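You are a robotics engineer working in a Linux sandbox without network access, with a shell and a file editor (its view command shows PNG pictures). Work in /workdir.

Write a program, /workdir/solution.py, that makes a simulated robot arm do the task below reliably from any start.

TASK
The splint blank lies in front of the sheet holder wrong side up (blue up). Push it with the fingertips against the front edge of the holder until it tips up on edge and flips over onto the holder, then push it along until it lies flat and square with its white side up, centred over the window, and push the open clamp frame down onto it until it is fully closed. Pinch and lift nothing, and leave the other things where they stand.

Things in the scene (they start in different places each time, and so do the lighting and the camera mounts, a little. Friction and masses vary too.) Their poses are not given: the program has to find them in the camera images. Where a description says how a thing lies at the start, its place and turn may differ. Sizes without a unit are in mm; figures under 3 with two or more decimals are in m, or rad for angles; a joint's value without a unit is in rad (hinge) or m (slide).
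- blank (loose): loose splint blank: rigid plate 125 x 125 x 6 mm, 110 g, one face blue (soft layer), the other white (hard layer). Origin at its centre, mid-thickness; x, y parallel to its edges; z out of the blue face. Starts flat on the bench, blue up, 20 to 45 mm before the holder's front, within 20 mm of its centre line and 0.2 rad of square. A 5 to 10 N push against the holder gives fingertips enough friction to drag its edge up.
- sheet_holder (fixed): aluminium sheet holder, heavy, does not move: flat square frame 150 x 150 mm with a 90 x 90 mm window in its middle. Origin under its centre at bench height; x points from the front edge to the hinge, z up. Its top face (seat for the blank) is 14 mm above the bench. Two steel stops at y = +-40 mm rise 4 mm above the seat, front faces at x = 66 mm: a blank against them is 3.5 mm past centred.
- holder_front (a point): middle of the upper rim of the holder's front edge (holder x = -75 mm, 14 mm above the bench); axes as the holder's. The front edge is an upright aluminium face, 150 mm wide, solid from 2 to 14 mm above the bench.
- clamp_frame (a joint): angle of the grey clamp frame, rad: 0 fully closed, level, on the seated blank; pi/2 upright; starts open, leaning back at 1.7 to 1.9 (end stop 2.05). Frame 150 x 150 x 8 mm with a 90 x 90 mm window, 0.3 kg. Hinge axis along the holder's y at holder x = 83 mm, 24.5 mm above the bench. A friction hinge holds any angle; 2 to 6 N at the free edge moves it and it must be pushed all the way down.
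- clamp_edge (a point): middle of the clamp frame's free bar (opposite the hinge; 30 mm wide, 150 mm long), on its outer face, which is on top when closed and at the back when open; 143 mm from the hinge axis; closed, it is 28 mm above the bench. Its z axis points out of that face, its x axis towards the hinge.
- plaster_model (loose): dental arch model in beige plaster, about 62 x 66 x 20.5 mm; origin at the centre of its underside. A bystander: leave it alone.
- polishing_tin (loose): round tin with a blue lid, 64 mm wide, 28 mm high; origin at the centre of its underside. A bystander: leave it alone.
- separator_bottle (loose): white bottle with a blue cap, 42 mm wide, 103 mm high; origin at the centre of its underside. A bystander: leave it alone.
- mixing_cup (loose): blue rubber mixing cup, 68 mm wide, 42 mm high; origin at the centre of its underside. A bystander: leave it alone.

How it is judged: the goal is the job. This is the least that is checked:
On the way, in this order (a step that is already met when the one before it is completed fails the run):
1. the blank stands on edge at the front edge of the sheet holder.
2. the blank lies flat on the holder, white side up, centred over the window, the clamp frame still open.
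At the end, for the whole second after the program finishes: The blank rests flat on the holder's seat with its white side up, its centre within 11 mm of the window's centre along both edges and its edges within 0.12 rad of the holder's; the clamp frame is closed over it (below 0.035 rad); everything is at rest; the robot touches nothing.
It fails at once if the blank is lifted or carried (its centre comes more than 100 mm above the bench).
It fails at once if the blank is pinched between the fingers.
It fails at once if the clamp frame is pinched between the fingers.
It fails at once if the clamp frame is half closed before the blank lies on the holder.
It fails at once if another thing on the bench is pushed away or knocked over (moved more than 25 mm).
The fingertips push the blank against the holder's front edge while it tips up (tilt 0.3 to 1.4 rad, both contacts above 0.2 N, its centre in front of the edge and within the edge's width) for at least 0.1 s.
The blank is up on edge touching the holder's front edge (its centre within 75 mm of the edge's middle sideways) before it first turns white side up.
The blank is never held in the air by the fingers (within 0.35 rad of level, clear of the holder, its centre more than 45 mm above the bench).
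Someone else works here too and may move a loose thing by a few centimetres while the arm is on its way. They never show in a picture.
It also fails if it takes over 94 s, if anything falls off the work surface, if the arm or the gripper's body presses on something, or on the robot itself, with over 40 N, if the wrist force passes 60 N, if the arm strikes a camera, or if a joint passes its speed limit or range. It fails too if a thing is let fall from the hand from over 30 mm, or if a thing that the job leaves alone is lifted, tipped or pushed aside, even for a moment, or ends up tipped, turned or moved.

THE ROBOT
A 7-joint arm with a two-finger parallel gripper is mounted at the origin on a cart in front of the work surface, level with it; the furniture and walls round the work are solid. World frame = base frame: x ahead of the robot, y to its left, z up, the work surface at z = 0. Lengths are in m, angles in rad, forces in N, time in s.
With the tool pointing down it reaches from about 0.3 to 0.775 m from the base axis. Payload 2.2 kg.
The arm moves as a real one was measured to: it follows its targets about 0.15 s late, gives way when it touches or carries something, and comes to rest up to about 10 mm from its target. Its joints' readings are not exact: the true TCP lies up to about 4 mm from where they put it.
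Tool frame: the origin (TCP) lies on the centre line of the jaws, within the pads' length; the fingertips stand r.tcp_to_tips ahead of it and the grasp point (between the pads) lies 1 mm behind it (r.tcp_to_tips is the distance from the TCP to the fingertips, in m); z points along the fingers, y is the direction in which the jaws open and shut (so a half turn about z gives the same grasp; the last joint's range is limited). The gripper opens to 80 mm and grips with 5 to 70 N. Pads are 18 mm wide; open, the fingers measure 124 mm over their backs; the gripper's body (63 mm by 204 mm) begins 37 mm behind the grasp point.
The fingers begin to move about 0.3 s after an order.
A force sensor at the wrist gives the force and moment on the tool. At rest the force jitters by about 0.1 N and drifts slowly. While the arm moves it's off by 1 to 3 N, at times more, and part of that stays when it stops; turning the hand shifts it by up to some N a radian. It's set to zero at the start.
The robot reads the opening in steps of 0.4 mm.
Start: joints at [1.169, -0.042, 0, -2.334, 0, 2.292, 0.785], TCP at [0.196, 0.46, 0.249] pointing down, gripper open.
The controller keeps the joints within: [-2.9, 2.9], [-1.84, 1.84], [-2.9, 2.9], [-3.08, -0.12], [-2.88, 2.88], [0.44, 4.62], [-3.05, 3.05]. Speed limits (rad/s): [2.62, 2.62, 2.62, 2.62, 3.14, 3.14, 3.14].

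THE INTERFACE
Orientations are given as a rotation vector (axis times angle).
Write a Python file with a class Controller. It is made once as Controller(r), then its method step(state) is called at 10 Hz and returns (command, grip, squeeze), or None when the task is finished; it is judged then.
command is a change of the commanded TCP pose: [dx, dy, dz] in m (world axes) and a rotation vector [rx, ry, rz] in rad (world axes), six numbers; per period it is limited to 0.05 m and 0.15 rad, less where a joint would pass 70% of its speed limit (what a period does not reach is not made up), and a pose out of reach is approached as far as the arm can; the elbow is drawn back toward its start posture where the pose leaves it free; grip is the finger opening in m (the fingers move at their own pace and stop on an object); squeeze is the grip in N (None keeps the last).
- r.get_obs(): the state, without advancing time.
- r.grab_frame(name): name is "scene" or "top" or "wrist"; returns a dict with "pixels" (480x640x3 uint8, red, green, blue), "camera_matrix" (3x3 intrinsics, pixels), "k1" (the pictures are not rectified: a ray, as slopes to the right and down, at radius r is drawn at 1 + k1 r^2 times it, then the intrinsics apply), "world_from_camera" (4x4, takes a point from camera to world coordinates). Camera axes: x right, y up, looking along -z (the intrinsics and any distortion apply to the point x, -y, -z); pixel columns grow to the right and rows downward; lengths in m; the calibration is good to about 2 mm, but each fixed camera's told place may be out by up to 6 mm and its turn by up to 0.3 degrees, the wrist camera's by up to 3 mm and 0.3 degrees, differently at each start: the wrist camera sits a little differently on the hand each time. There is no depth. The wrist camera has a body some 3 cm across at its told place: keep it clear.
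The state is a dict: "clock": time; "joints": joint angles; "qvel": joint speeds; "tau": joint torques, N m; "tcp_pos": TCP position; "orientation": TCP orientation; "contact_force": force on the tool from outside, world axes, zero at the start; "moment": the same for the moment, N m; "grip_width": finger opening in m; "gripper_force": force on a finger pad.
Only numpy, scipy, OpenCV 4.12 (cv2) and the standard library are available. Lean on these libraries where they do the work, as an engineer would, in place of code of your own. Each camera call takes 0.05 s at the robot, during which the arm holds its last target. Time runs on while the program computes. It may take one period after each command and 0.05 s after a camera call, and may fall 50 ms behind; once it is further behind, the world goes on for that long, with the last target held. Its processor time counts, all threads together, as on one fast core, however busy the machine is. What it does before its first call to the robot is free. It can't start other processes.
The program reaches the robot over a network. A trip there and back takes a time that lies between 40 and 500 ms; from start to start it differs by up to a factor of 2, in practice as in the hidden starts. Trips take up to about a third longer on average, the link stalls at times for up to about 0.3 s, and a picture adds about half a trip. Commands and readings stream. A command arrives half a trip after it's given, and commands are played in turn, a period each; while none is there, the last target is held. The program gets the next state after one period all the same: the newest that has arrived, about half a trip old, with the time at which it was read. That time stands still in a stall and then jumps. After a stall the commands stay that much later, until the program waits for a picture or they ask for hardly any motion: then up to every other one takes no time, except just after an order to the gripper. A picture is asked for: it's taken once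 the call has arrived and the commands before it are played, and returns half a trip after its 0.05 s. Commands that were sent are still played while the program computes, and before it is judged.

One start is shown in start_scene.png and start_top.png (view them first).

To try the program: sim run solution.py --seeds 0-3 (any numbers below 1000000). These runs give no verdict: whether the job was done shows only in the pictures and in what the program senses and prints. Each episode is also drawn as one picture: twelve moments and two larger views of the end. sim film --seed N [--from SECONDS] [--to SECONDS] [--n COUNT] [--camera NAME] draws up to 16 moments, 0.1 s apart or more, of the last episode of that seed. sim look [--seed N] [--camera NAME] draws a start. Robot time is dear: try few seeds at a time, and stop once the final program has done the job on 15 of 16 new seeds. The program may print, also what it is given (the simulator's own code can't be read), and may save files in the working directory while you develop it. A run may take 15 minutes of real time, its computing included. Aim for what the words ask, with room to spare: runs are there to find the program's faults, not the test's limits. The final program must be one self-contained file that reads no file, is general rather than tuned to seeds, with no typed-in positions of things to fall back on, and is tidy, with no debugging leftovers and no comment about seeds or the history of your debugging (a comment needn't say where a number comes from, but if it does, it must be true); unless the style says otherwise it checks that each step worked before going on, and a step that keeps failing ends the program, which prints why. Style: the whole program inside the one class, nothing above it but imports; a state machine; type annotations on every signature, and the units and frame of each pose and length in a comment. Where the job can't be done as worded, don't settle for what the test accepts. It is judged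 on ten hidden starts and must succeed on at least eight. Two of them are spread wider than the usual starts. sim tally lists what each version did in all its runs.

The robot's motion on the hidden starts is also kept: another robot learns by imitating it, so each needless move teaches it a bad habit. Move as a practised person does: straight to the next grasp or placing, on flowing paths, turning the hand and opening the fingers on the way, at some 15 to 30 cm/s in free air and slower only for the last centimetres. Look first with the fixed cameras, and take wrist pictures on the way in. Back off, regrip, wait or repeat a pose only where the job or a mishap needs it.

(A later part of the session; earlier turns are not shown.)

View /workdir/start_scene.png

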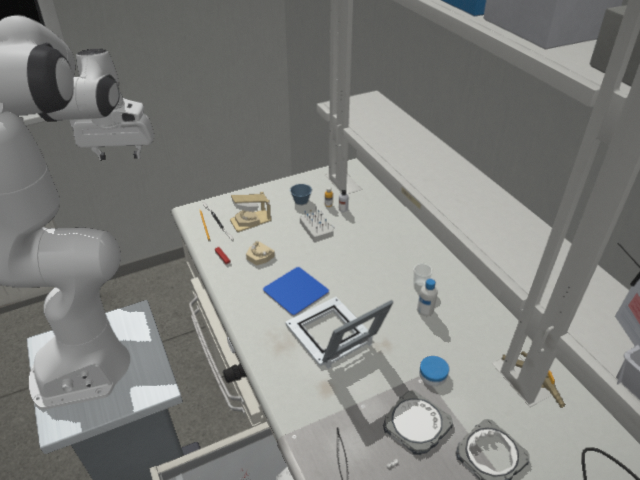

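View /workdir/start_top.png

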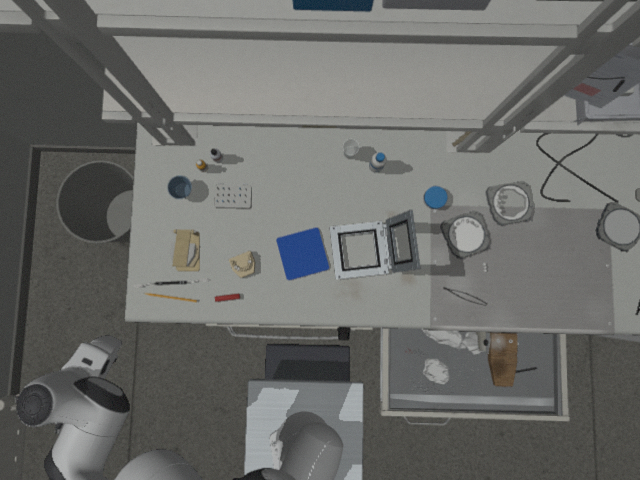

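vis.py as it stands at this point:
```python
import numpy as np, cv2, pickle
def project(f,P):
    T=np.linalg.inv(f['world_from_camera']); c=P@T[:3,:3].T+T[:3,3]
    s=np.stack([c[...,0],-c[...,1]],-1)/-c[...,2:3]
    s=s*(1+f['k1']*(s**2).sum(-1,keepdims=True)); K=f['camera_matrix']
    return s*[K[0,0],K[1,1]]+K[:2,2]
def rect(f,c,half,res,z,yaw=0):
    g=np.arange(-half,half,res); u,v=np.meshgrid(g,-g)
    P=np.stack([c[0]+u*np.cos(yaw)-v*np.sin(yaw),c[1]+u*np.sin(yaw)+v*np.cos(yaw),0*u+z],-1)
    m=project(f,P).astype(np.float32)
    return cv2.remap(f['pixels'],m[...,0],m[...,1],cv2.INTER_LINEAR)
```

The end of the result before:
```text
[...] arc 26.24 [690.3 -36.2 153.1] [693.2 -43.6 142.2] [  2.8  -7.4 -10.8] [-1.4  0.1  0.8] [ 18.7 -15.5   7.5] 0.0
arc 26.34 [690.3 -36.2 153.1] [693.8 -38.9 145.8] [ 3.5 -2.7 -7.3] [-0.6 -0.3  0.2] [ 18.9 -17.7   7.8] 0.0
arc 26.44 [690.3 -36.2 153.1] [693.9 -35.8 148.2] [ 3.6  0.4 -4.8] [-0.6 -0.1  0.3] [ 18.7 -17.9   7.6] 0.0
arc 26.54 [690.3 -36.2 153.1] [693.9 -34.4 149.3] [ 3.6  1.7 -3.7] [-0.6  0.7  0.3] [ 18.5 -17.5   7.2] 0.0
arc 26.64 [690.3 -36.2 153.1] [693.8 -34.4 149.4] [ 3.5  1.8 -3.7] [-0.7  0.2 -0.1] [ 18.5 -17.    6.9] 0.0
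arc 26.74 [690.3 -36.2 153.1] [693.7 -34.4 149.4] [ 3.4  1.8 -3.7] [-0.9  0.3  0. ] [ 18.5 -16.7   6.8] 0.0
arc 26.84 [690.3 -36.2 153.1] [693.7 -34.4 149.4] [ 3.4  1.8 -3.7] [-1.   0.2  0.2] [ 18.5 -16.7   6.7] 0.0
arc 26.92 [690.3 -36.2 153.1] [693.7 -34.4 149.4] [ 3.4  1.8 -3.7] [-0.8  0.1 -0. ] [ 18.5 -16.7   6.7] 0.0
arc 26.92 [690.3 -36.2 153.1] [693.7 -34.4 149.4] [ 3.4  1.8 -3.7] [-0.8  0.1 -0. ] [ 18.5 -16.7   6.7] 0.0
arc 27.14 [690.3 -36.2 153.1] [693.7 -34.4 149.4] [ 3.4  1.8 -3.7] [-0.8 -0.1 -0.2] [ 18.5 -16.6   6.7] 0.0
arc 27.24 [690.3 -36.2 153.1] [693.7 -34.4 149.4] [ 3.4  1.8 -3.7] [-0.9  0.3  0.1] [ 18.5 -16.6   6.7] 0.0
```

```bash
cd /workdir; python3 -c "
import pickle,numpy as np,cv2
L,P=pickle.load(open('data/e1.pk','rb'))
print([(p[0],p[1]) for p in P])
ims=[p[3]['pixels'][...,::-1] for p in P[1:]]
ims=[ims[i] for i in (0,2,4,6,9,7,8,3)]
cv2.imwrite('z.png',np.vstack([np.hstack(ims[i:i+2]) for i in (0,2,4,6)]))
"
```

View /workdir/z.png

View /workdir/pics/film_2_0.png

```text
[('top', ''), ('wrist', 'go'), ('top', 'go'), ('wrist', 'down'), ('scene', 'down'), ('wrist', 'touch'), ('scene', 'push'), ('wrist', 'arc'), ('scene', 'arc'), ('top', 'arc'), ('wrist', 'arc')]
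```

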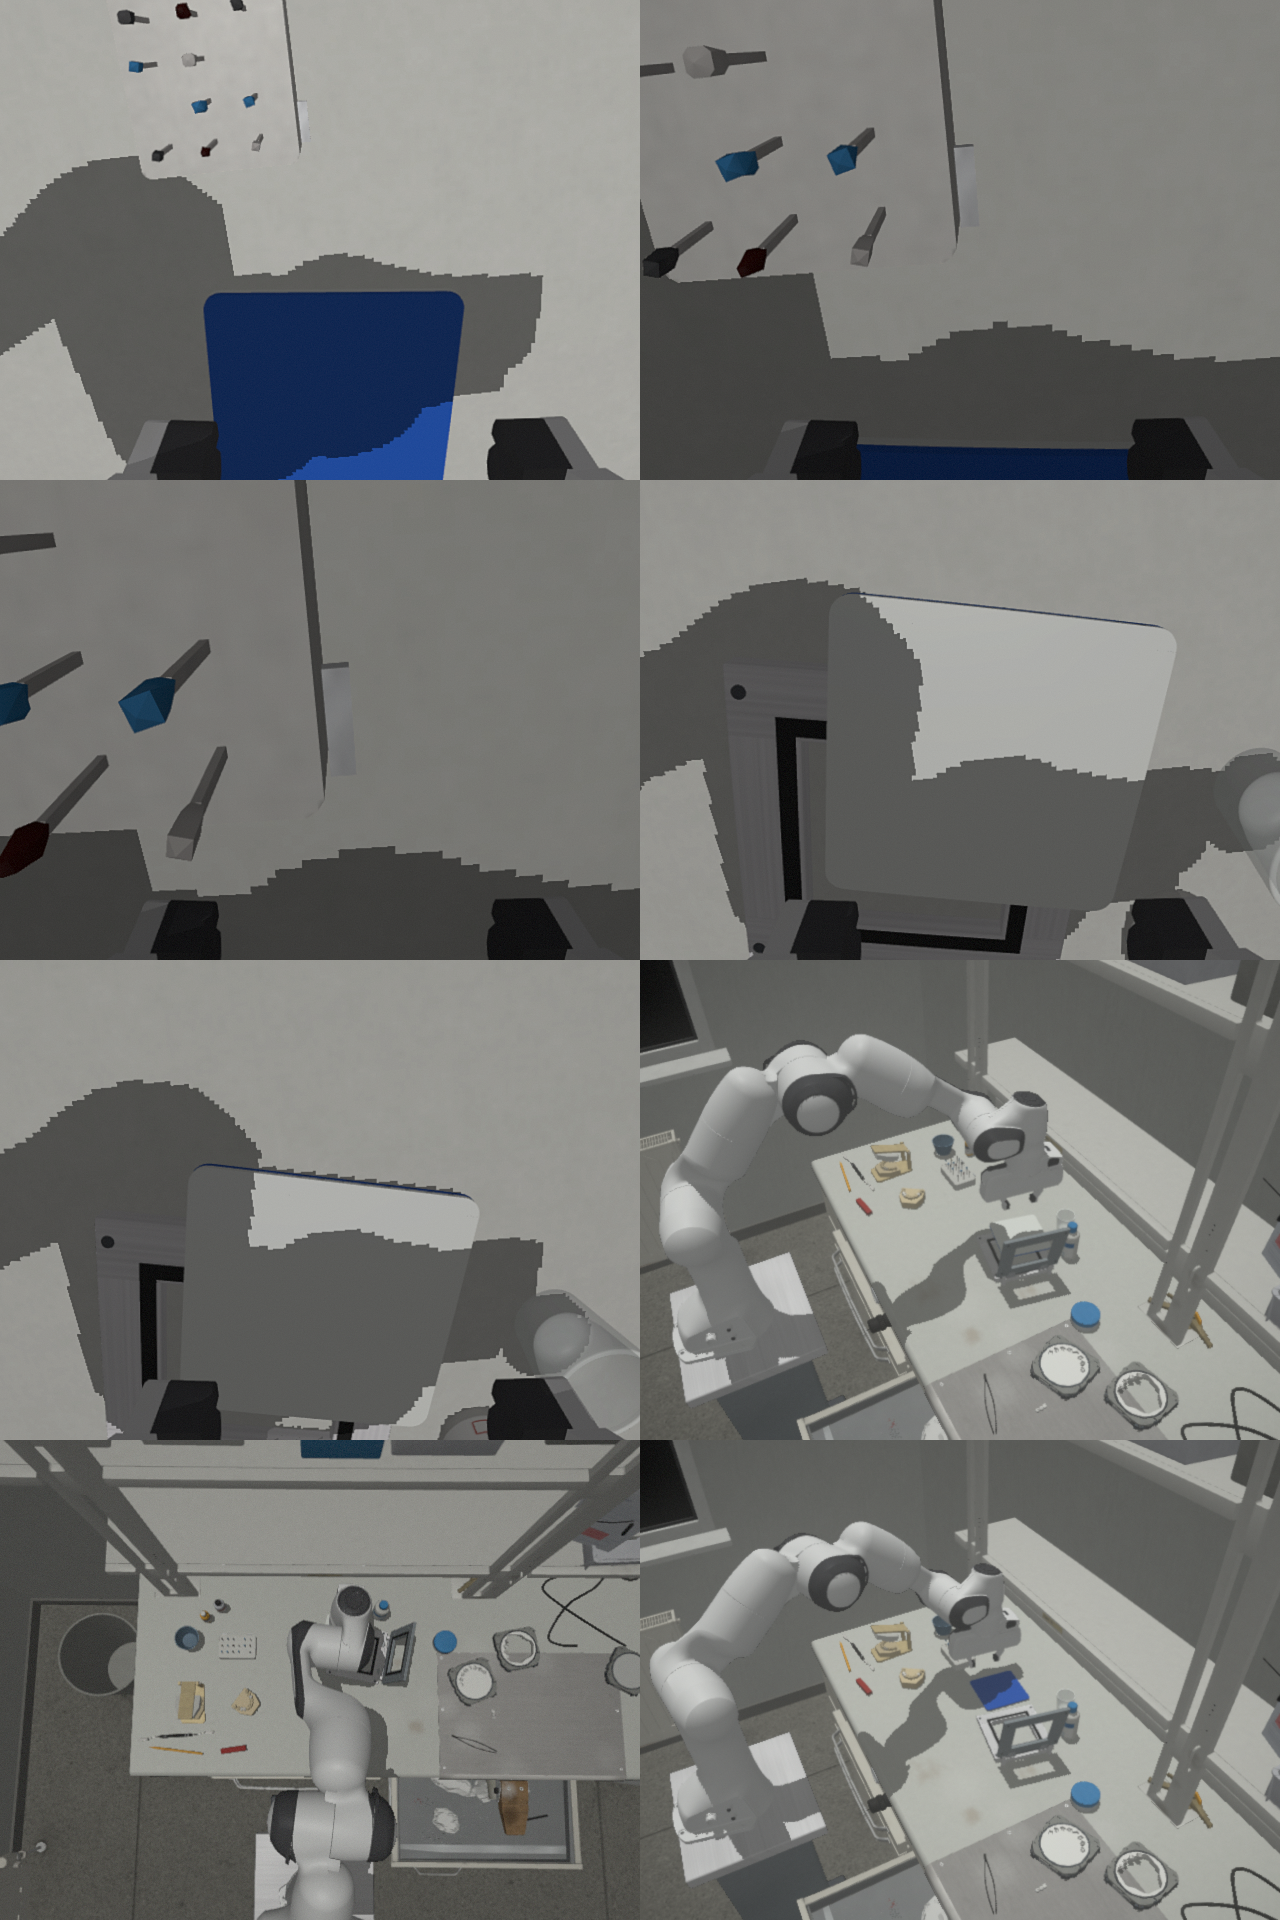

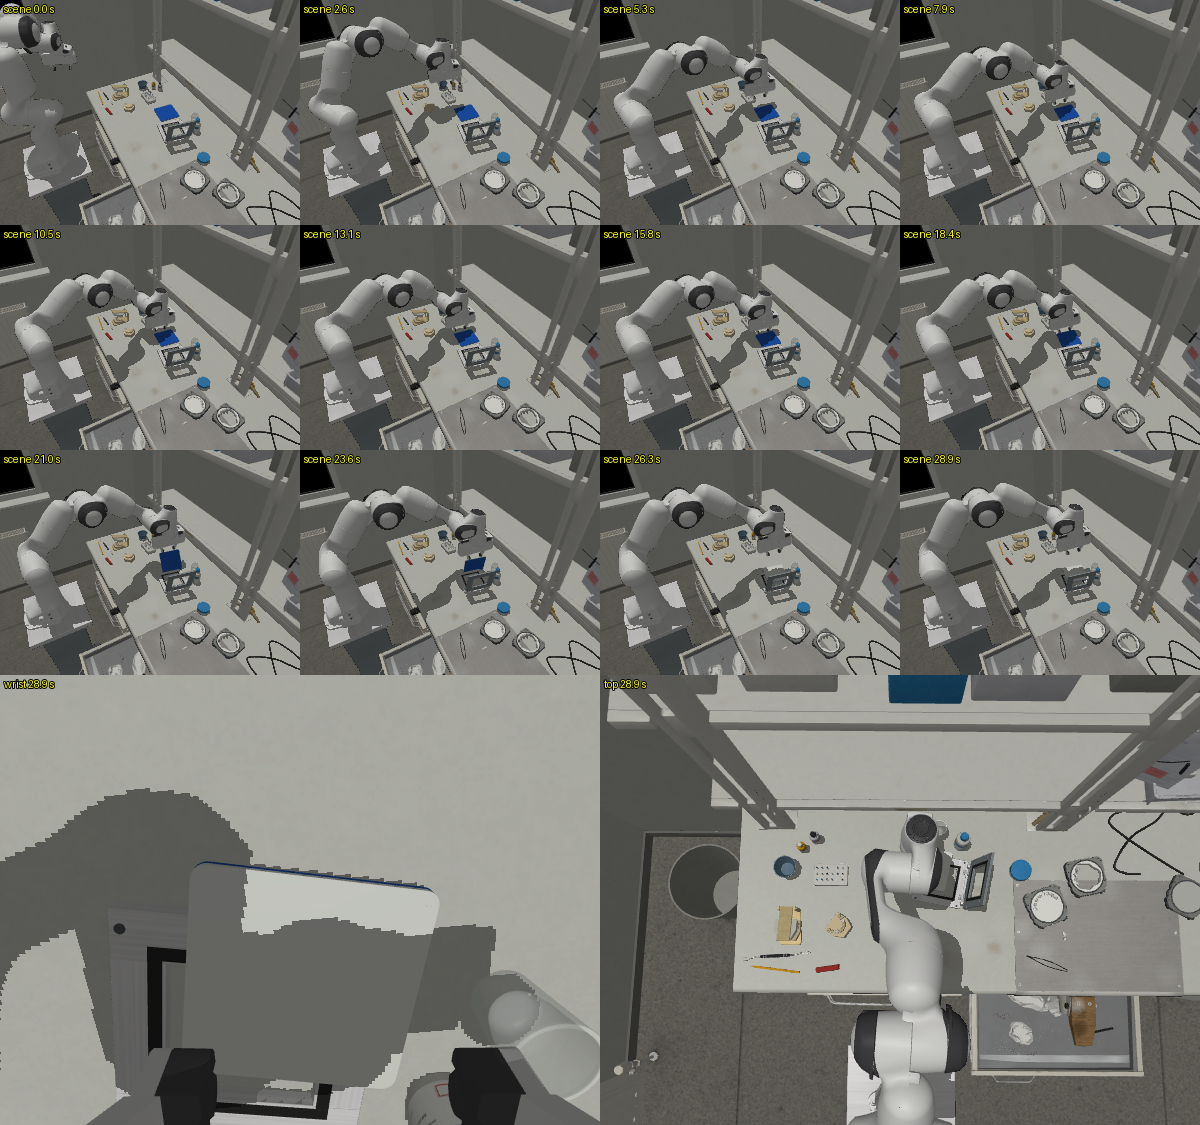

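```bash
cd /workdir; sim tally; cat > kin.py <<'E'
import numpy as np
from scipy.spatial.transform import Rotation as R
DH=[(0,.333,0),(0,0,-np.pi/2),(0,.316,np.pi/2),(.0825,0,np.pi/2),(-.0825,.384,-np.pi/2),(0,0,np.pi/2),(.088,0,np.pi/2)]
def fk(q):
    T=np.eye(4);ax=[];og=[]
    for (a,d,al),t in zip(DH,q):
        ca,sa,c,s=np.cos(al),np.sin(al),np.cos(t),np.sin(t)
        T=T@np.array([[c,-s,0,a],[s*ca,c*ca,-sa,-d*sa],[s*sa,c*sa,ca,d*ca],[0,0,0,1]])
        ax.append(T[:3,2]);og.append(T[:3,3])
    p=T[:3,3]+T[:3,2]*.2104; ax=np.array(ax)
    return p,T[:3,:3]@R.from_euler('z',-np.pi/4).as_matrix(),np.vstack([np.cross(ax,p-np.array(og)).T,ax.T])
E
python3 -c "
from kin import *
import pickle
np.set_printoptions(precision=1,suppress=True,linewidth=200)
L,P=pickle.load(open('data/e1.pk','rb'))
for i in range(3,len(L),3):
    t,s,c,q=L[i]; c,q=L[i-3][2:]
    p,M,J=fk(s['joints'])
    e=np.r_[s['tcp_pos']-c,(R.from_rotvec(s['orientation'])*R.from_rotvec(q).inv()).as_rotvec()]
    J6=np.delete(J,2,1)
    print(t,(p-s['tcp_pos'])*1e3,'dq',np.linalg.solve(J6,e)*1e3,'qd',s['qvel']*100,'tauext',J.T@np.r_[s['contact_force'],s['moment']],'q3 %.3f'%s['joints'][2])
"
```

```text
version 1, grab.py: 1 runs, on seeds 0; peak wrist force 0 N, highest fall 0 mm, largest shift of a thing to be left alone 0 mm
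version 2, exp1.py: 1 runs, on seeds 0; peak wrist force 13 N, highest fall 15 mm, largest shift of a thing to be left alone 0 mm
The program as it stands hasn't run.
go [0.  0.  0.8] dq [ 2.4  0.5  1.3  0.1 -1.   4.8] qd [-0.1  0.1 -3.5 -0.5  0.1 -0.  -0.1] tauext [ 0.4 -0.3  0.4  0.2  0.1  0.  -0. ] q3 -0.001
go [0.  0.  0.8] dq [  8.6   4.4   9.4   2.3 -15.   29.3] qd [-14.3   0.  -14.5  -5.   -0.   -0.2 -31.7] tauext [ 0.6  0.   0.6 -0.4  0.1 -0.2 -0. ] q3 -0.029
go [0.  0.  0.8] dq [  5.2  -0.7  10.6   5.8 -31.9  32.5] qd [-23.1  -0.  -20.9  -7.   -0.    8.3 -52.7] tauext [-0.4 -0.1 -0.4  0.8 -0.   0.5  0. ] q3 -0.084
go [0.  0.  0.8] dq [  5.3 -16.4  -4.1   2.9 -27.4  39.3] qd [-30.7  12.7 -23.4   0.2  -0.3  15.6 -67.2] tauext [ 0.8  0.3  0.8 -0.4  0.2 -0.1 -0. ] q3 -0.152
go [0.  0.  0.8] dq [  5.2 -34.4 -27.1 -20.6 -13.7  52.9] qd [-37.   28.5 -18.8  22.8   0.3   7.2 -73.1] tauext [ 0.6 -0.9  0.6  1.   0.1  0.3 -0. ] q3 -0.218
go [-0.   0.   0.8] dq [  5.5 -44.7 -40.5 -35.7  -5.3  60.9] qd [-42.6  43.   -7.6  42.6  16.9   0.  -76.6] tauext [-0.1 -0.2 -0.1  0.6  0.   0.3  0. ] q3 -0.258
go [-0.   0.   0.8] dq [  5.8 -49.  -56.2 -40.2  21.4  60.5] qd [-42.5  49.1  -0.1  55.2  14.3   0.1 -64. ] tauext [ 0.2 -0.1  0.2 -0.4  0.  -0.3 -0. ] q3 -0.265
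go [-0.   0.   0.8] dq [  6.3 -49.9 -72.9 -47.3  55.7  59.8] qd [-40.2  47.1   9.1  62.8   6.4 -16.  -43.2] tauext [ 0.   0.6  0.1 -1.  -0.  -0.5  0. ] q3 -0.256
go [-0.   0.   0.8] dq [  7.9 -48.4 -76.8 -43.3  58.   51.4] qd [-32.5  39.4  12.4  58.3  -0.3 -19.9 -25.9] tauext [ 0.5  0.1  0.5 -0.2  0.1 -0.1 -0. ] q3 -0.222
go [-0.   0.   0.8] dq [  6.7 -38.8 -66.6 -28.9  51.6  37.7] qd [-18.6  23.2  10.2  37.2   0.1 -14.6 -11.4] tauext [ 0.2  0.4  0.2 -0.3  0.  -0.1 -0. ] q3 -0.188
go [-0.   0.   0.8] dq [  4.  -20.2 -38.2  -8.9  36.3  23.4] qd [-5.2  2.1  6.9  5.3  0.1 -3.3  0.1] tauext [ 0.1  0.1  0.1 -0.3  0.  -0.2  0. ] q3 -0.162
go [-0.  -0.   0.8] dq [  4.4 -18.3 -33.5   4.2  32.   15.3] qd [-5.2  0.1  5.7  0.4 -2.6 -0.2  0. ] tauext [ 0.2  0.4  0.2 -0.6  0.  -0.3 -0. ] q3 -0.144
go [-0.  -0.   0.8] dq [  3.4 -17.  -32.2   7.1  31.2   7.7] qd [-4.2  0.2  4.8  0.3 -3.6  0.2  0.1] tauext [ 0.3  0.2  0.3 -0.4  0.  -0.2 -0. ] q3 -0.127
down [-0.  -0.   0.8] dq [  2.7 -15.8 -30.5   9.4  30.4  -0.5] qd [-0.6  0.1  1.2  0.3 -1.2  0.3 -0.2] tauext [ 0.1  0.   0.  -0.1 -0.  -0.1 -0. ] q3 -0.109
down [ 0.  -0.   0.8] dq [  2.1 -25.  -27.    7.4  -8.6  -2.1] qd [-3.8 19.   4.6 -0.  -1.4  4.6  0. ] tauext [ 0.1 -1.1  0.   0.7  0.   0.1  0. ] q3 -0.098
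down [ 0.  -0.   0.8] dq [  2.  -28.2 -33.6   5.4 -18.1  -3.2] qd [-3.3 28.2  4.5  3.3 -1.7 24.9 -0.2] tauext [-0.9 -0.  -0.9 -0.2 -0.1 -0.1  0. ] q3 -0.083
down [ 0.  -0.   0.8] dq [  2.1 -23.9 -32.6   4.5 -12.8  -5.6] qd [-2.5 15.5  3.1  8.3 -2.   8.5  0.2] tauext [ 0.2  0.3  0.2 -0.4  0.  -0.2  0. ] q3 -0.071
down [ 0.  -0.   0.8] dq [  1.4 -16.5 -20.2   6.  -11.4  -9.8] qd [-2.  -0.1  2.1  1.8 -2.  -0.2 -0.2] tauext [-0.1  0.1 -0.1 -0.1 -0.  -0.  -0. ] q3 -0.064
down [ 0.  -0.   0.8] dq [  1.3 -16.3 -19.4   6.5 -11.6 -11.2] qd [-1.5  0.1  1.5  0.2 -2.1 -0.   1.3] tauext [ 0.2  0.2  0.2 -0.3  0.  -0.2 -0. ] q3 -0.057
touch [ 0.  -0.   0.8] dq [  1.3 -16.1 -19.3   6.6 -11.8 -11.3] qd [-0.9  0.1  1.6  0.2 -1.8  0.2  1.1] tauext [ 0.3  0.3  0.3 -0.4  0.  -0.2  0. ] q3 -0.052
touch [ 0.  -0.   0.8] dq [  1.3 -18.6 -20.4   6.7 -13.8 -11.3] qd [-0.9  0.2  1.2  0.2 -1.5  0.3  0.7] tauext [ 0.2  0.1  0.2 -0.2  0.  -0.1  0. ] q3 -0.047
touch [ 0.  -0.   0.8] dq [  1.3 -21.2 -23.8   6.3 -17.5 -11.2] qd [-1.2  2.6  1.5  0.2 -1.7  1.9  0.7] tauext [ 0.   0.1  0.  -0.2 -0.  -0.1 -0. ] q3 -0.043
touch [ 0.  -0.   0.8] dq [  1.4 -22.4 -25.6   6.2 -17.  -11.1] qd [-1.   2.9  0.9  1.  -1.   1.7  0.6] tauext [ 0.3  0.2  0.2 -0.3  0.  -0.2 -0. ] q3 -0.040
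touch [ 0.  -0.   0.8] dq [  1.4 -22.6 -25.9   6.  -17.  -11. ] qd [-0.6  3.   1.1  1.2 -0.8  1.7  0.3] tauext [ 0.3  0.2  0.2 -0.3  0.  -0.2  0. ] q3 -0.037
touch [ 0.  -0.   0.8] dq [  1.3 -22.7 -26.1   5.9 -17.1 -10.9] qd [-0.6  3.   0.8  1.4 -0.8  1.6  0.3] tauext [-0.  -0.  -0.  -0.1 -0.  -0.  -0. ] q3 -0.035
touch [ 0.  -0.   0.8] dq [  1.4 -22.9 -26.3   5.7 -17.2 -10.8] qd [-0.2  3.   0.8  1.4 -0.9  1.4  0.5] tauext [ 0.1  0.1  0.1 -0.2  0.  -0.1  0. ] q3 -0.032
touch [ 0.  -0.   0.8] dq [  1.4 -23.  -26.5   5.6 -17.3 -10.6] qd [-0.5  3.2  0.6  1.6 -0.5  1.6  0.2] tauext [ 0.2  0.7  0.2 -0.6  0.  -0.2 -0. ] q3 -0.031
touch [ 0.  -0.   0.8] dq [  1.4 -24.3 -27.    5.2 -17.8 -10.1] qd [ 0.1  0.9  0.4  1.  -0.8  0.2  1.2] tauext [ 0.2 -0.8  0.1 -0.3  0.  -0.6  0. ] q3 -0.029
touch [ 0.  -0.   0.8] dq [  1.4 -33.6 -31.5   4.3 -22.8  -9.1] qd [-0.1  0.2  0.2  0.1 -0.6 -0.   0.2] tauext [ 0.2 -2.6  0.1  0.5  0.  -0.6  0. ] q3 -0.028
touch [0.  0.  0.8] dq [  1.5 -42.8 -36.    3.3 -27.8  -8.3] qd [ 0.2  0.2  0.3 -0.1 -0.4  0.1  0.6] tauext [ 0.1 -4.8 -0.   1.3 -0.  -0.7  0. ] q3 -0.027
touch [0.  0.  0.8] dq [  1.6 -45.9 -37.5   2.8 -29.4  -7.7] qd [-0.3 -0.   0.4 -0.2 -0.3  0.1  0. ] tauext [ 0.4 -5.6  0.2  1.7  0.  -0.7  0. ] q3 -0.027
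touch [0.  0.  0.8] dq [  1.6 -45.9 -37.5   2.8 -29.4  -7.6] qd [-0.   0.1  0.3 -0.3 -0.3  0.   0.2] tauext [ 0.1 -5.5 -0.   1.5 -0.  -0.8  0. ] q3 -0.026
up [0.  0.  0.8] dq [  1.6 -45.9 -37.5   2.8 -29.4  -7.6] qd [-0.2 -0.1  0.3  0.  -0.5  0.1 -0.1] tauext [ 0.1 -5.5 -0.1  1.6 -0.  -0.8  0. ] q3 -0.025
up [0.  0.  0.8] dq [  1.6 -44.4 -36.6   2.9 -28.7  -7.5] qd [-0.2  0.2  0.2 -0.1  0.  -0.3 -0. ] tauext [ 0.3 -4.9  0.1  1.  -0.  -1.   0. ] q3 -0.024
up [0.  0.  0.8] dq [  1.5 -39.9 -34.4   3.2 -26.4  -7.4] qd [-0.1  0.   0.  -0.1 -0.2  0.   0. ] tauext [ 0.3 -4.2  0.2  0.4  0.  -1.4  0. ] q3 -0.024
up [0.  0.  0.8] dq [  1.6 -35.5 -32.1   3.5 -24.1  -7.4] qd [-0.1  0.1  0.2 -0.2 -0.1  0.2  0.3] tauext [ 0.1 -3.6 -0.  -0.1 -0.  -1.6  0. ] q3 -0.024
up [0.  0.  0.8] dq [  1.6 -31.  -29.9   3.8 -21.7  -7.2] qd [ 0.1  0.   0.2 -0.1 -0.2 -0.   0.1] tauext [ 0.3 -2.7  0.2 -0.9  0.  -2.   0.1] q3 -0.023
up [0.  0.  0.8] dq [  1.5 -26.5 -27.6   4.1 -19.4  -7.2] qd [ 0.1  0.2 -0.1  0.4 -0.1  0.4 -0.1] tauext [ 0.2 -2.   0.1 -1.4  0.  -2.2  0.1] q3 -0.023
up [ 0.  -0.   0.8] dq [  1.5 -22.1 -25.3   4.5 -17.1  -7.2] qd [-0.1 -0.1  0.1  0.1  0.1 -0.3  0.1] tauext [ 0.2 -1.3  0.2 -1.9  0.  -2.4  0.1] q3 -0.023
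up [ 0.  -0.   0.8] dq [  1.5 -17.7 -23.    4.8 -14.8  -7.3] qd [-0.2  0.4  0.   1.3 -0.3 -0.4  0.2] tauext [ 0.2 -0.5  0.2 -1.4  0.  -1.6  0. ] q3 -0.022
up [ 0.  -0.   0.8] dq [  1.2 -13.3 -16.2   5.2 -12.5  -7.8] qd [-0.1  0.4  0.1  0.8 -0.1 -0.4 -0.1] tauext [ 0.2  0.1  0.2 -0.2  0.  -0.1  0. ] q3 -0.022
push [ 0.  -0.   0.8] dq [  1.2 -13.3 -16.1   5.3 -12.5  -7.9] qd [-0.1 -0.1 -0.2 -0.2 -0.3  0.   0.1] tauext [ 0.2  0.3  0.1 -0.4  0.  -0.2 -0. ] q3 -0.022
push [ 0.  -0.   0.8] dq [  2.3 -11.7 -13.    4.7 -14.   -5.2] qd [-2.6  0.  -0.2  0.  -0.6 -0.1 -0. ] tauext [ 0.4  0.2  0.4 -0.4  0.  -0.2 -0. ] q3 -0.021
push [0.  0.  0.8] dq [  1.   -7.   -3.9   3.  -18.4   2.9] qd [-2.8  0.1 -0.   0.  -0.3 -0.3  0.2] tauext [ 0.7  0.2  0.7 -0.3  0.1 -0.2  0. ] q3 -0.021
push [0.  0.  0.8] dq [  1.6  -2.4   4.7   1.6 -22.7  11. ] qd [-2.7  0.   0.3 -0.5 -0.6 -0.3  0.5] tauext [ 0.3  0.4  0.2 -0.4  0.  -0.2 -0. ] q3 -0.021
push [0.  0.  0.8] dq [  1.7   2.   11.1   0.3 -26.9  19.1] qd [-2.5  0.   0.1  0.4 -0.2 -0.2 -0.2] tauext [ 0.3 -0.1  0.3 -0.1  0.1 -0.1 -0. ] q3 -0.021
push [0.  0.  0.8] dq [  2.7   6.2  17.6   0.2 -29.8  23.5] qd [-2.9 -0.2  0.3 -1.2 -0.   1.  -2.6] tauext [ 0.3 -0.5  0.4  0.   0.1 -0.1 -0. ] q3 -0.021
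push [0.  0.  0.8] dq [  4.2  10.3  23.7   1.1 -30.5  23. ] qd [-1.4 -0.2  0.4 -0.2 -0.1  1.2 -3.1] tauext [ 1.4 -1.   1.6  0.3  0.4 -0.1 -0.1] q3 -0.021
push [0.  0.  0.8] dq [  6.7  14.2  30.3   2.6 -30.9  21.7] qd [-2.8 -0.1  0.1 -0.9 -0.3  1.2 -3.1] tauext [ 1.8 -1.7  2.1  0.9  0.5  0.2 -0.1] q3 -0.019
push [ 0.  -0.   0.8] dq [  6.2  16.   33.1   2.7 -29.9  20.7] qd [-2.9 -0.8 -0.1 -2.   0.2  1.2 -2.9] tauext [ 2.5 -1.8  2.8  1.1  0.6  0.3 -0.1] q3 -0.019
push [ 0.  -0.   0.8] dq [ 12.   19.   38.1   9.1 -28.5  24.8] qd [-2.1 -0.6  1.8 -0.7  0.3  1.7  0. ] tauext [ 4.6 -2.5  5.6  2.1  1.6  1.   0.2] q3 -0.014
push [ 0.  -0.   0.8] dq [ 18.5  21.5  42.3  16.4 -25.2  29.1] qd [-2.2 -0.1  1.9 -1.2 -0.1  2.4 -0. ] tauext [ 7.4 -2.9  9.   2.7  2.6  1.4  0.4] q3 -0.007
push [ 0.  -0.   0.8] dq [ 22.7  22.8  44.1  23.1 -21.6  31. ] qd [-1.1 -0.   1.2 -0.   0.3  0.2 -0.1] tauext [ 8.5 -3.2 10.3  3.2  3.   1.7  0.4] q3 -0.002
push [ 0.  -0.   0.8] dq [ 22.7  22.7  43.9  23.7 -21.2  30.7] qd [ 0.1  0.2  0.2 -0.4 -0.   0.1  0.2] tauext [ 8.1 -3.  10.   3.   3.   1.6  0.4] q3 -0.001
push [ 0.  -0.   0.8] dq [ 22.7  22.7  43.8  23.8 -21.2  30.6] qd [-0.2 -0.2 -0.3 -0.1  0.   0.1 -0.3] tauext [ 8.3 -3.3 10.2  3.2  3.   1.7  0.4] q3 -0.001
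arc [ 0.  -0.   0.8] dq [ 22.6  22.6  43.8  24.1 -21.   30.5] qd [-0.2 -0.4 -0.3 -0.2 -0.   0.3  0.2] tauext [ 8.2 -2.3 10.   2.8  2.9  1.7  0.4] q3 -0.001
arc [-0.  -0.   0.8] dq [21.8 32.3 49.6 24.  -8.9 31.1] qd [-0.9 -8.6 -0.  -4.  -0.2 -0.1 -0. ] tauext [ 7.1 -1.9  8.9  2.3  2.8  1.5  0.4] q3 -0.001
arc [-0.  -0.   0.8] dq [21.3 28.1 43.6 23.8  3.1 33.2] qd [-1.  -7.8  0.1 -5.5 -0.   0.4  0.1] tauext [ 7.5 -2.6  9.1  2.7  2.7  1.5  0.4] q3 -0.001
arc [-0.  -0.   0.8] dq [21.2 26.6 39.  23.6 14.9 35.4] qd [-1.2 -8.1  0.1 -4.9  0.1 -0.1 -1. ] tauext [ 8.4 -3.4  9.9  3.2  2.8  1.6  0.4] q3 -0.001
arc [-0.  -0.   0.8] dq [21.1 24.4 35.  23.5 23.9 35.7] qd [-1.5 -7.5 -0.2 -4.  -0.1 -3.1 -1.5] tauext [ 7.3 -4.2  8.8  3.6  2.7  1.6  0.4] q3 -0.001
arc [-0.  -0.   0.8] dq [21.  21.6 33.3 23.5 22.6 35.5] qd [-2.5 -8.  -0.1 -3.6 -0.1 -4.5 -2.2] tauext [ 7.3 -4.3  8.7  3.7  2.7  1.6  0.4] q3 -0.001
arc [-0.  -0.   0.8] dq [20.8 18.7 31.6 23.6 20.  35.2] qd [-2.6 -7.6 -0.1 -3.2 -0.1 -4.4 -2.8] tauext [ 7.2 -5.1  8.6  3.8  2.7  1.4  0.4] q3 -0.001
arc [-0.  -0.   0.8] dq [20.8 16.1 29.9 23.7 17.2 34.9] qd [-3.2 -7.1  0.1 -3.6 -0.1 -4.7 -3.2] tauext [ 7.2 -5.1  8.5  3.8  2.7  1.2  0.4] q3 -0.001
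arc [-0.  -0.   0.8] dq [20.  12.1 27.3 23.8 13.4 33.7] qd [-3.4 -6.9  0.  -3.5  0.2 -4.2 -3.5] tauext [ 6.8 -5.9  8.1  4.1  2.7  1.1  0.4] q3 -0.001
arc [-0.  -0.   0.8] dq [19.1  8.7 24.9 23.9  9.8 32.5] qd [-3.8 -6.   0.1 -3.4 -0.  -4.2 -4.1] tauext [ 6.4 -6.1  7.5  4.   2.6  0.9  0.4] q3 -0.001
arc [-0.  -0.   0.8] dq [18.1  5.4 22.4 24.   6.2 30.9] qd [-4.2 -5.9  0.  -3.1 -0.  -3.7 -4.4] tauext [ 5.7 -5.9  6.8  3.3  2.4  0.3  0.3] q3 -0.001
arc [-0.  -0.   0.8] dq [16.7  2.3 19.9 24.1  2.6 28.9] qd [-4.6 -4.9 -0.  -2.7 -0.1 -3.5 -5. ] tauext [ 4.9 -7.2  5.8  4.3  2.1  0.5  0.3] q3 -0.001
arc [-0.  -0.   0.8] dq [15.2 -0.6 17.4 24.2 -0.8 26.5] qd [-4.8 -4.6  0.3 -2.5  0.1 -3.5 -5.2] tauext [ 4.5 -6.7  5.3  3.3  1.9 -0.2  0.2] q3 -0.001
arc [-0.  -0.   0.8] dq [13.4 -3.3 14.9 24.3 -4.  23.8] qd [-5.3 -3.9 -0.1 -2.2  0.3 -2.5 -5.7] tauext [ 4.  -6.9  4.6  3.5  1.6 -0.2  0.2] q3 -0.001
arc [-0.  -0.   0.8] dq [11.2 -5.9 12.  22.9 -7.5 21.6] qd [-4.6 -3.3 -0.8 -2.  -0.2 -2.4 -5.7] tauext [ 2.7 -6.6  3.2  2.9  1.2 -0.7  0.2] q3 -0.003
arc [-0.  -0.   0.8] dq [  9.2  -7.9   9.4  20.7 -10.3  20.1] qd [-4.7 -2.  -0.8 -1.6  0.1 -1.9 -5.8] tauext [ 2.2 -6.1  2.5  2.   0.9 -1.2  0.1] q3 -0.005
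arc [-0.  -0.   0.8] dq [  6.7  -8.9   7.5  18.3 -11.3  18.2] qd [-4.9 -1.2 -1.2 -1.1 -0.4  0.  -6.1] tauext [ 1.1 -6.3  1.3  2.1  0.5 -1.2  0.1] q3 -0.009
arc [-0.  -0.   0.8] dq [  4.6  -8.4   7.4  16.2 -10.8  16.4] qd [-5.   0.  -0.  -0.3 -0.3  0.2 -5. ] tauext [ 1.  -6.   1.1  1.9  0.3 -1.3  0. ] q3 -0.011
arc [-0.  -0.   0.8] dq [  3.7  -8.    7.6  14.6 -11.4  15.6] qd [-5.   0.1 -1.  -0.8 -0.4  0.  -6.2] tauext [ 0.1 -5.2 -0.   2.  -0.1 -0.7  0. ] q3 -0.013
arc [-0.  -0.   0.8] dq [  1.5  -9.5   3.9  13.2 -13.2  13.1] qd [-4.8 -0.1 -0.2 -2.   0.2 -0.  -5.6] tauext [-0.5 -3.3 -0.7  1.9 -0.3  0.3 -0. ] q3 -0.015
arc [ 0.  -0.   0.8] dq [  2.1 -11.8  -2.5  12.9 -16.2  13.2] qd [-4.7  1.5 -0.  -1.4 -0.2  0.2 -4.6] tauext [-0.9 -1.4 -1.   0.7 -0.3  0.  -0. ] q3 -0.015
arc [ 0.  -0.   0.8] dq [  1.2 -11.1  -3.7  12.9 -17.4  12.5] qd [-2.5  1.5 -0.1 -0.3  0.1  0.3 -2.1] tauext [-0.5 -0.3 -0.6 -0.2 -0.3 -0.2 -0. ] q3 -0.015
arc [ 0.  -0.   0.8] dq [  0.4  -8.2  -3.8  12.9 -17.4  11.7] qd [-0.1  0.2  0.3  0.2 -0.  -0.2  0.1] tauext [-0.  -0.1 -0.1 -0.1 -0.  -0.1  0. ] q3 -0.015
arc [ 0.  -0.   0.8] dq [  0.4  -8.2  -3.8  12.9 -17.4  11.6] qd [-0.  -0.1 -0.1  0.2 -0.1  0.2 -0.1] tauext [ 0.1  0.1  0.1 -0.3 -0.  -0.2 -0. ] q3 -0.015
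arc [ 0.  -0.   0.8] dq [ -0.4  -6.7  -3.7  13.7 -16.1   9.6] qd [ 0.  -0.2  1.9  0.1 -0.2 -0.2 -0.1] tauext [ 0.   0.3 -0.  -0.4 -0.1 -0.2 -0. ] q3 -0.014
arc [ 0.  -0.   0.8] dq [ -2.9   8.5   2.9  22.8  -0.3 -14.6] qd [ 6.5 -2.5  2.3  3.4 -0.3  0.  -0.1] tauext [-0.2  0.2 -0.2 -0.3 -0.1 -0.1  0. ] q3 -0.004
arc [-0.  -0.   0.8] dq [ -1.6  10.6   2.3  26.6  22.  -26.7] qd [ 6.9 -6.   0.5  0.2 -0.1 -1.4  7.1] tauext [ 0.  -0.3 -0.  -0.2 -0.  -0.2 -0. ] q3 0.000
arc [-0.  -0.   0.8] dq [ -1.    8.3  -0.7  26.1  25.  -25.2] qd [ 0.7 -0.8 -0.   0.  -0.1 -1.3  1.3] tauext [ 0.4 -0.   0.4 -0.2  0.  -0.2 -0. ] q3 0.001
arc [-0.  -0.   0.8] dq [ -0.9   8.1  -0.7  26.   24.  -24.5] qd [-0.3 -0.  -0.2  0.1  0.1 -0.1 -0.2] tauext [ 0.1  0.1  0.1 -0.3 -0.  -0.2 -0. ] q3 0.001
arc [-0.  -0.   0.8] dq [ -0.9   8.1  -0.7  25.9  24.  -24.5] qd [ 0.3 -0.2 -0.1 -0.2 -0.1  0.1 -0.1] tauext [-0.1  0.3 -0.1 -0.4 -0.  -0.2 -0. ] q3 0.001
```

```bash
cd /workdir; cat > fit.py <<'E'
from kin import *
import pickle,sys
from scipy.optimize import least_squares
np.set_printoptions(precision=2,suppress=True,linewidth=200)
L,P=pickle.load(open('data/e1.pk','rb'))[:2]
rows=[]
for i in range(4,len(L)):
    t,s,_,_=L[i]
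    if abs(L[i][1]['clock']-L[i-4][1]['clock']-.4)>.03: continue
    c,q=L[i-2][2:]; v=np.r_[L[i-1][2]-L[i-3][2]]/.2
    p,M,J=fk(s['joints'])
    e=np.r_[s['tcp_pos']-c,(R.from_rotvec(s['orientation'])*R.from_rotvec(q).inv()).as_rotvec()]
    F=np.r_[s['contact_force']-[-.8,.1,0],s['moment']]
    rows.append((J,e,s['qvel'],F,t))
def res(x,show=False):
    kx,kr,ks=x[:3]; f=x[3:10]; lag=x[10]; b=x[11:18]
    Kq=np.array([40,30,50,25,35,25,10])*ks; out=[];per=[[] for _ in range(7)]
    for J,e,qd,F,t in rows:
        if t=='go': continue
        e2=e+lag*J@qd
        W=np.diag(1/Kq); dq=W@J.T@np.linalg.solve(J@W@J.T,e2)
        tau=J.T@(F-np.r_[[kx]*3,[kr]*3]*e2)-Kq*dq+b
        r=np.where(abs(qd)>.009,tau-f*np.sign(qd),np.sign(tau)*np.maximum(abs(tau)-f,0))
        out+=list(r)
        if show: print(t,tau,qd*100)
    return np.r_[out,b*2]
o=least_squares(res,np.r_[400,15,1,[1]*7,.1,[0]*7],loss='soft_l1',f_scale=.2,x_scale=np.r_[400,15,1,[1]*7,.1,[1]*7])
print(o.x,np.sqrt(np.mean(o.fun**2)))
if len(sys.argv)>1: res(o.x,True)
E
python3 fit.py 1 | awk 'NR==1||NR%4==0'
```

```text
[650.93   3.86   1.01   0.37   1.74   1.04   1.24   1.1    1.24   0.21   0.09   0.65   0.71   0.78  -0.63  -0.51  -0.1    0.  ] 0.3517534097803277
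down [-0.63  4.24 -0.43  0.06 -0.86  1.52 -0.  ] [-4.02 24.72  5.09  0.07 -1.3  20.05  0.03]
down [ 0.02  0.61  0.03  2.25 -0.67  1.47  0.05] [-2.94 22.26  3.82  8.54 -1.74 14.99 -0.04]
down [-0.19  1.42 -0.21  0.8  -0.73  0.98  0.12] [-1.95 -0.12  2.08  1.84 -2.01 -0.23 -0.19]
down [ 0.24  1.26  0.16  0.82 -0.7   0.93  0.13] [-1.66  0.28  2.28  0.29 -1.94 -0.18  0.79]
touch [-0.14  1.4  -0.17  1.4  -0.72  1.38  0.13] [-1.18  2.65  1.55  0.19 -1.66  1.94  0.68]
touch [ 0.21  1.66  0.17  1.23 -0.68  1.29  0.12] [-0.88  3.03  1.22  1.56 -0.65  1.92  0.55]
touch [-0.03  1.75 -0.06  1.1  -0.7   1.22  0.12] [-0.52  3.12  0.77  1.58 -0.48  2.09  0.57]
touch [-0.21  1.53 -0.2   1.38 -0.69  1.35  0.12] [-0.24  3.04  0.78  1.41 -0.86  1.41  0.45]
touch [-0.26  1.69 -0.26  1.23 -0.7   1.28  0.11] [-0.43  2.95  0.59  1.44 -0.61  1.68  0.44]
touch [ 0.21  2.01  0.22  0.55 -0.63  0.65  0.13] [-0.19  0.23  0.2  -0.13 -0.8   0.14  0.19]
touch [-0.2   2.16 -0.15  0.39 -0.66  0.46  0.13] [ 0.24  0.17  0.26 -0.07 -0.37  0.13  0.59]
touch [ 0.07  1.39  0.1   0.74 -0.62  0.45  0.13] [-0.15  0.25  0.25 -0.14 -0.36  0.16  0.03]
touch [ 0.08  1.54  0.1   0.53 -0.63  0.33  0.13] [-0.06 -0.15  0.32 -0.05 -0.08  0.02  0.02]
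up [ 0.12  0.58  0.13  0.52 -0.62 -0.06  0.14] [-0.11 -0.24  0.36 -0.33 -0.23 -0.42  0.16]
up [-0.04  0.5  -0.03  0.04 -0.65 -0.5   0.13] [ 0.01  0.11  0.09 -0.03 -0.01 -0.12 -0.13]
up [-0.02  0.08 -0.01 -0.2  -0.64 -0.87  0.14] [ 0.08  0.18 -0.1   0.4  -0.08  0.37 -0.08]
up [ 0.04 -0.31  0.04 -0.32 -0.64 -1.09  0.14] [-0.06  0.1  -0.05  0.14 -0.11 -0.06 -0.03]
up [-0.03  0.43 -0.06  1.16 -0.7   1.02  0.08] [-0.54  0.23  0.21  1.32  0.08  0.15  0.  ]
push [ 0.14  0.78  0.13  0.89 -0.66  0.91  0.08] [-0.1  -0.09 -0.19 -0.21 -0.27  0.01  0.11]
push [ 0.11  0.99  0.2  -0.   -0.63  0.68 -0.01] [-3.34 -0.08 -0.19 -0.16 -0.89 -0.22 -0.07]
push [-0.18  1.16 -0.   -0.61 -0.67  0.71 -0.15] [-2.52 -0.19  0.1   0.07 -0.79 -0.05 -0.19]
push [-0.12  0.45  0.16 -0.7  -0.65  0.84 -0.3 ] [-2.51  0.    0.15  0.4  -0.21 -0.23 -0.17]
push [ 0.28 -0.08  0.6  -0.94 -0.56  0.72 -0.31] [-2.58  0.02 -0.17 -1.18  0.01  1.05 -2.75]
push [-0.39 -0.91  0.31 -1.16 -0.37  0.56 -0.39] [-2.35 -0.12  0.15 -0.57  0.03  1.41 -2.93]
push [ 0.51 -1.49  1.13 -0.8  -0.29  0.77 -0.37] [-2.89 -0.75 -0.06 -1.97  0.18  1.22 -2.94]
push [-0.29 -1.65  1.31 -0.62  0.52  1.11 -0.17] [-2.29 -0.7   2.19 -0.86  0.1   2.07 -0.23]
push [ 0.   -1.97  2.21 -0.3   1.12  1.32 -0.05] [ 0.03  0.01  0.02 -0.07 -0.23  0.28 -0.2 ]
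push [ 0.1  -1.9   2.29 -0.31  1.11  1.33 -0.06] [-0.17  0.1  -0.12 -0.15  0.06 -0.18 -0.06]
arc [-0.06 -1.86  1.91 -1.09  0.92  0.43 -0.06] [-0.73 -9.34 -0.17 -5.73  0.31 -0.09 -0.36]
arc [-0.25 -2.    1.64 -1.1   0.83 -0.23 -0.12] [-1.17 -7.65  0.22 -4.65 -0.24  0.04 -0.86]
arc [-0.44 -2.24  1.39 -1.18  0.78 -0.76 -0.13] [-1.52 -7.54 -0.24 -3.98 -0.06 -3.12 -1.55]
arc [-0.46 -2.13  1.28 -1.11  0.75 -0.75 -0.14] [-2.53 -7.7   0.18 -3.48  0.36 -4.57 -2.18]
arc [-0.74 -2.03  0.92 -1.18  0.7  -0.87 -0.13] [-2.7  -7.01 -0.16 -3.53 -0.18 -4.49 -2.93]
arc [-0.51 -1.9   0.98 -1.11  0.61 -0.92 -0.15] [-3.37 -6.91  0.02 -3.52  0.16 -4.17 -3.46]
arc [-0.86 -1.26  0.46 -1.66  0.41 -1.22 -0.16] [-4.   -6.08 -0.15 -2.92  0.21 -4.11 -4.17]
arc [-0.57 -1.58  0.5  -1.24  0.23 -1.18 -0.16] [-4.33 -5.45  0.18 -2.6   0.03 -3.36 -4.89]
arc [-1.16 -1.56 -0.33 -1.45 -0.14 -1.43 -0.17] [-4.84 -4.64  0.33 -2.55  0.11 -3.51 -5.19]
arc [-0.83 -2.13 -0.3  -1.01 -0.43 -1.47 -0.19] [-4.97 -3.82 -0.44 -2.04 -0.03 -2.6  -5.79]
arc [-0.56 -1.6  -0.25 -1.18 -0.64 -1.58 -0.19] [-4.68 -2.85 -0.97 -1.95 -0.1  -1.88 -6.03]
arc [-1.1  -1.32 -1.01 -1.38 -1.02 -1.71 -0.23] [-4.92 -1.2  -1.23 -1.13 -0.35  0.04 -6.12]
arc [-1.   -1.13 -1.03 -1.43 -1.16 -1.6  -0.24] [-4.58 -0.1  -0.38 -0.16 -0.15 -0.23 -5.29]
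arc [-0.36  0.7  -0.63 -1.   -1.34 -0.22 -0.26] [-4.92 -0.2  -0.5  -1.22  0.17  0.28 -6.01]
arc [-1.65  1.45 -1.85 -0.16 -1.49  0.69 -0.26] [-4.73  1.47 -0.02 -1.38 -0.2   0.16 -4.64]
arc [ 0.    1.54 -0.15 -0.25 -1.09  0.73 -0.21] [0.25 0.12 0.16 0.01 0.11 0.15 0.1 ]
arc [ 0.06 -1.72 -0.58  0.01 -1.42 -0.58  0.27] [ 7.78 -6.22  1.4   0.64 -0.34  0.06  4.79]
arc [-0.37 -0.78 -0.92 -0.39 -1.46 -1.    0.24] [ 2.99 -2.9   0.2  -0.2  -0.47 -3.09  3.73]
arc [ 0.25 -0.78 -0.33 -0.49 -1.39 -1.05  0.24] [-0.27 -0.   -0.21  0.06  0.05 -0.14 -0.22]
```

```bash
cd /workdir; cat > t1.py <<'E'
from vis import *
from kin import *
np.set_printoptions(precision=1,suppress=True,linewidth=200)
L,P=pickle.load(open('data/e1.pk','rb'))
f=P[7][3]
a=rect(f,(0.66,-0.09),0.12,0.0004,0.014,-np.pi/2-0.2)
b=rect(f,(0.66,-0.09),0.12,0.0004,0.020,-np.pi/2-0.2)
g=np.log(b.astype(np.float32).mean(2)+5); g=cv2.GaussianBlur(g,(0,0),1.5)
m=np.hypot(cv2.Sobel(g,5,1,0),cv2.Sobel(g,5,0,1))
cv2.imwrite('z.png',np.hstack([np.clip(a[...,::-1]*2.,0,255),np.repeat(np.clip(m*3000,0,255)[...,None],3,2)]))
print(f['pixels'][350:356,300:306,0], f['pixels'][330,470:490,0])
# friction model check
s=[l for l in L if l[0]=='touch'][15][1]; J=fk(s['joints'])[2]
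for kx,kr in [(650,4),(750,15),(400,15)]:
    Kp=J.T@np.diag([kx]*3+[kr]*3)@J+np.diag([40,30,50,25,35,25,10])
    print(-J@np.linalg.solve(Kp,np.array([0,1.7,0,1.24,0,1.24,0]))*1e3)
E
python3 t1.py
```

View /workdir/z.png

```text
[[88 88 89 89 89 86]
 [88 88 90 87 89 89]
 [88 89 88 89 88 88]
 [88 89 89 88 89 89]
 [88 88 88 88 89 87]
 [89 87 88 91 87 88]] [89 87 88 89 89 89 88 89 87 90 87 87 89 88 88 86 90 89 87 88]
[-7.  -1.3  5.4 -2.2 19.2 -0.5]
[-6.  -1.1  5.1 -1.8 15.  -0.2]
[-7.9 -1.4  7.4 -2.5 19.9 -0.2]
[ WARN:0@0.867] global loadsave.cpp:1063 imwrite_ Unsupported depth image for selected encoder is fallbacked to CV_8U.
```

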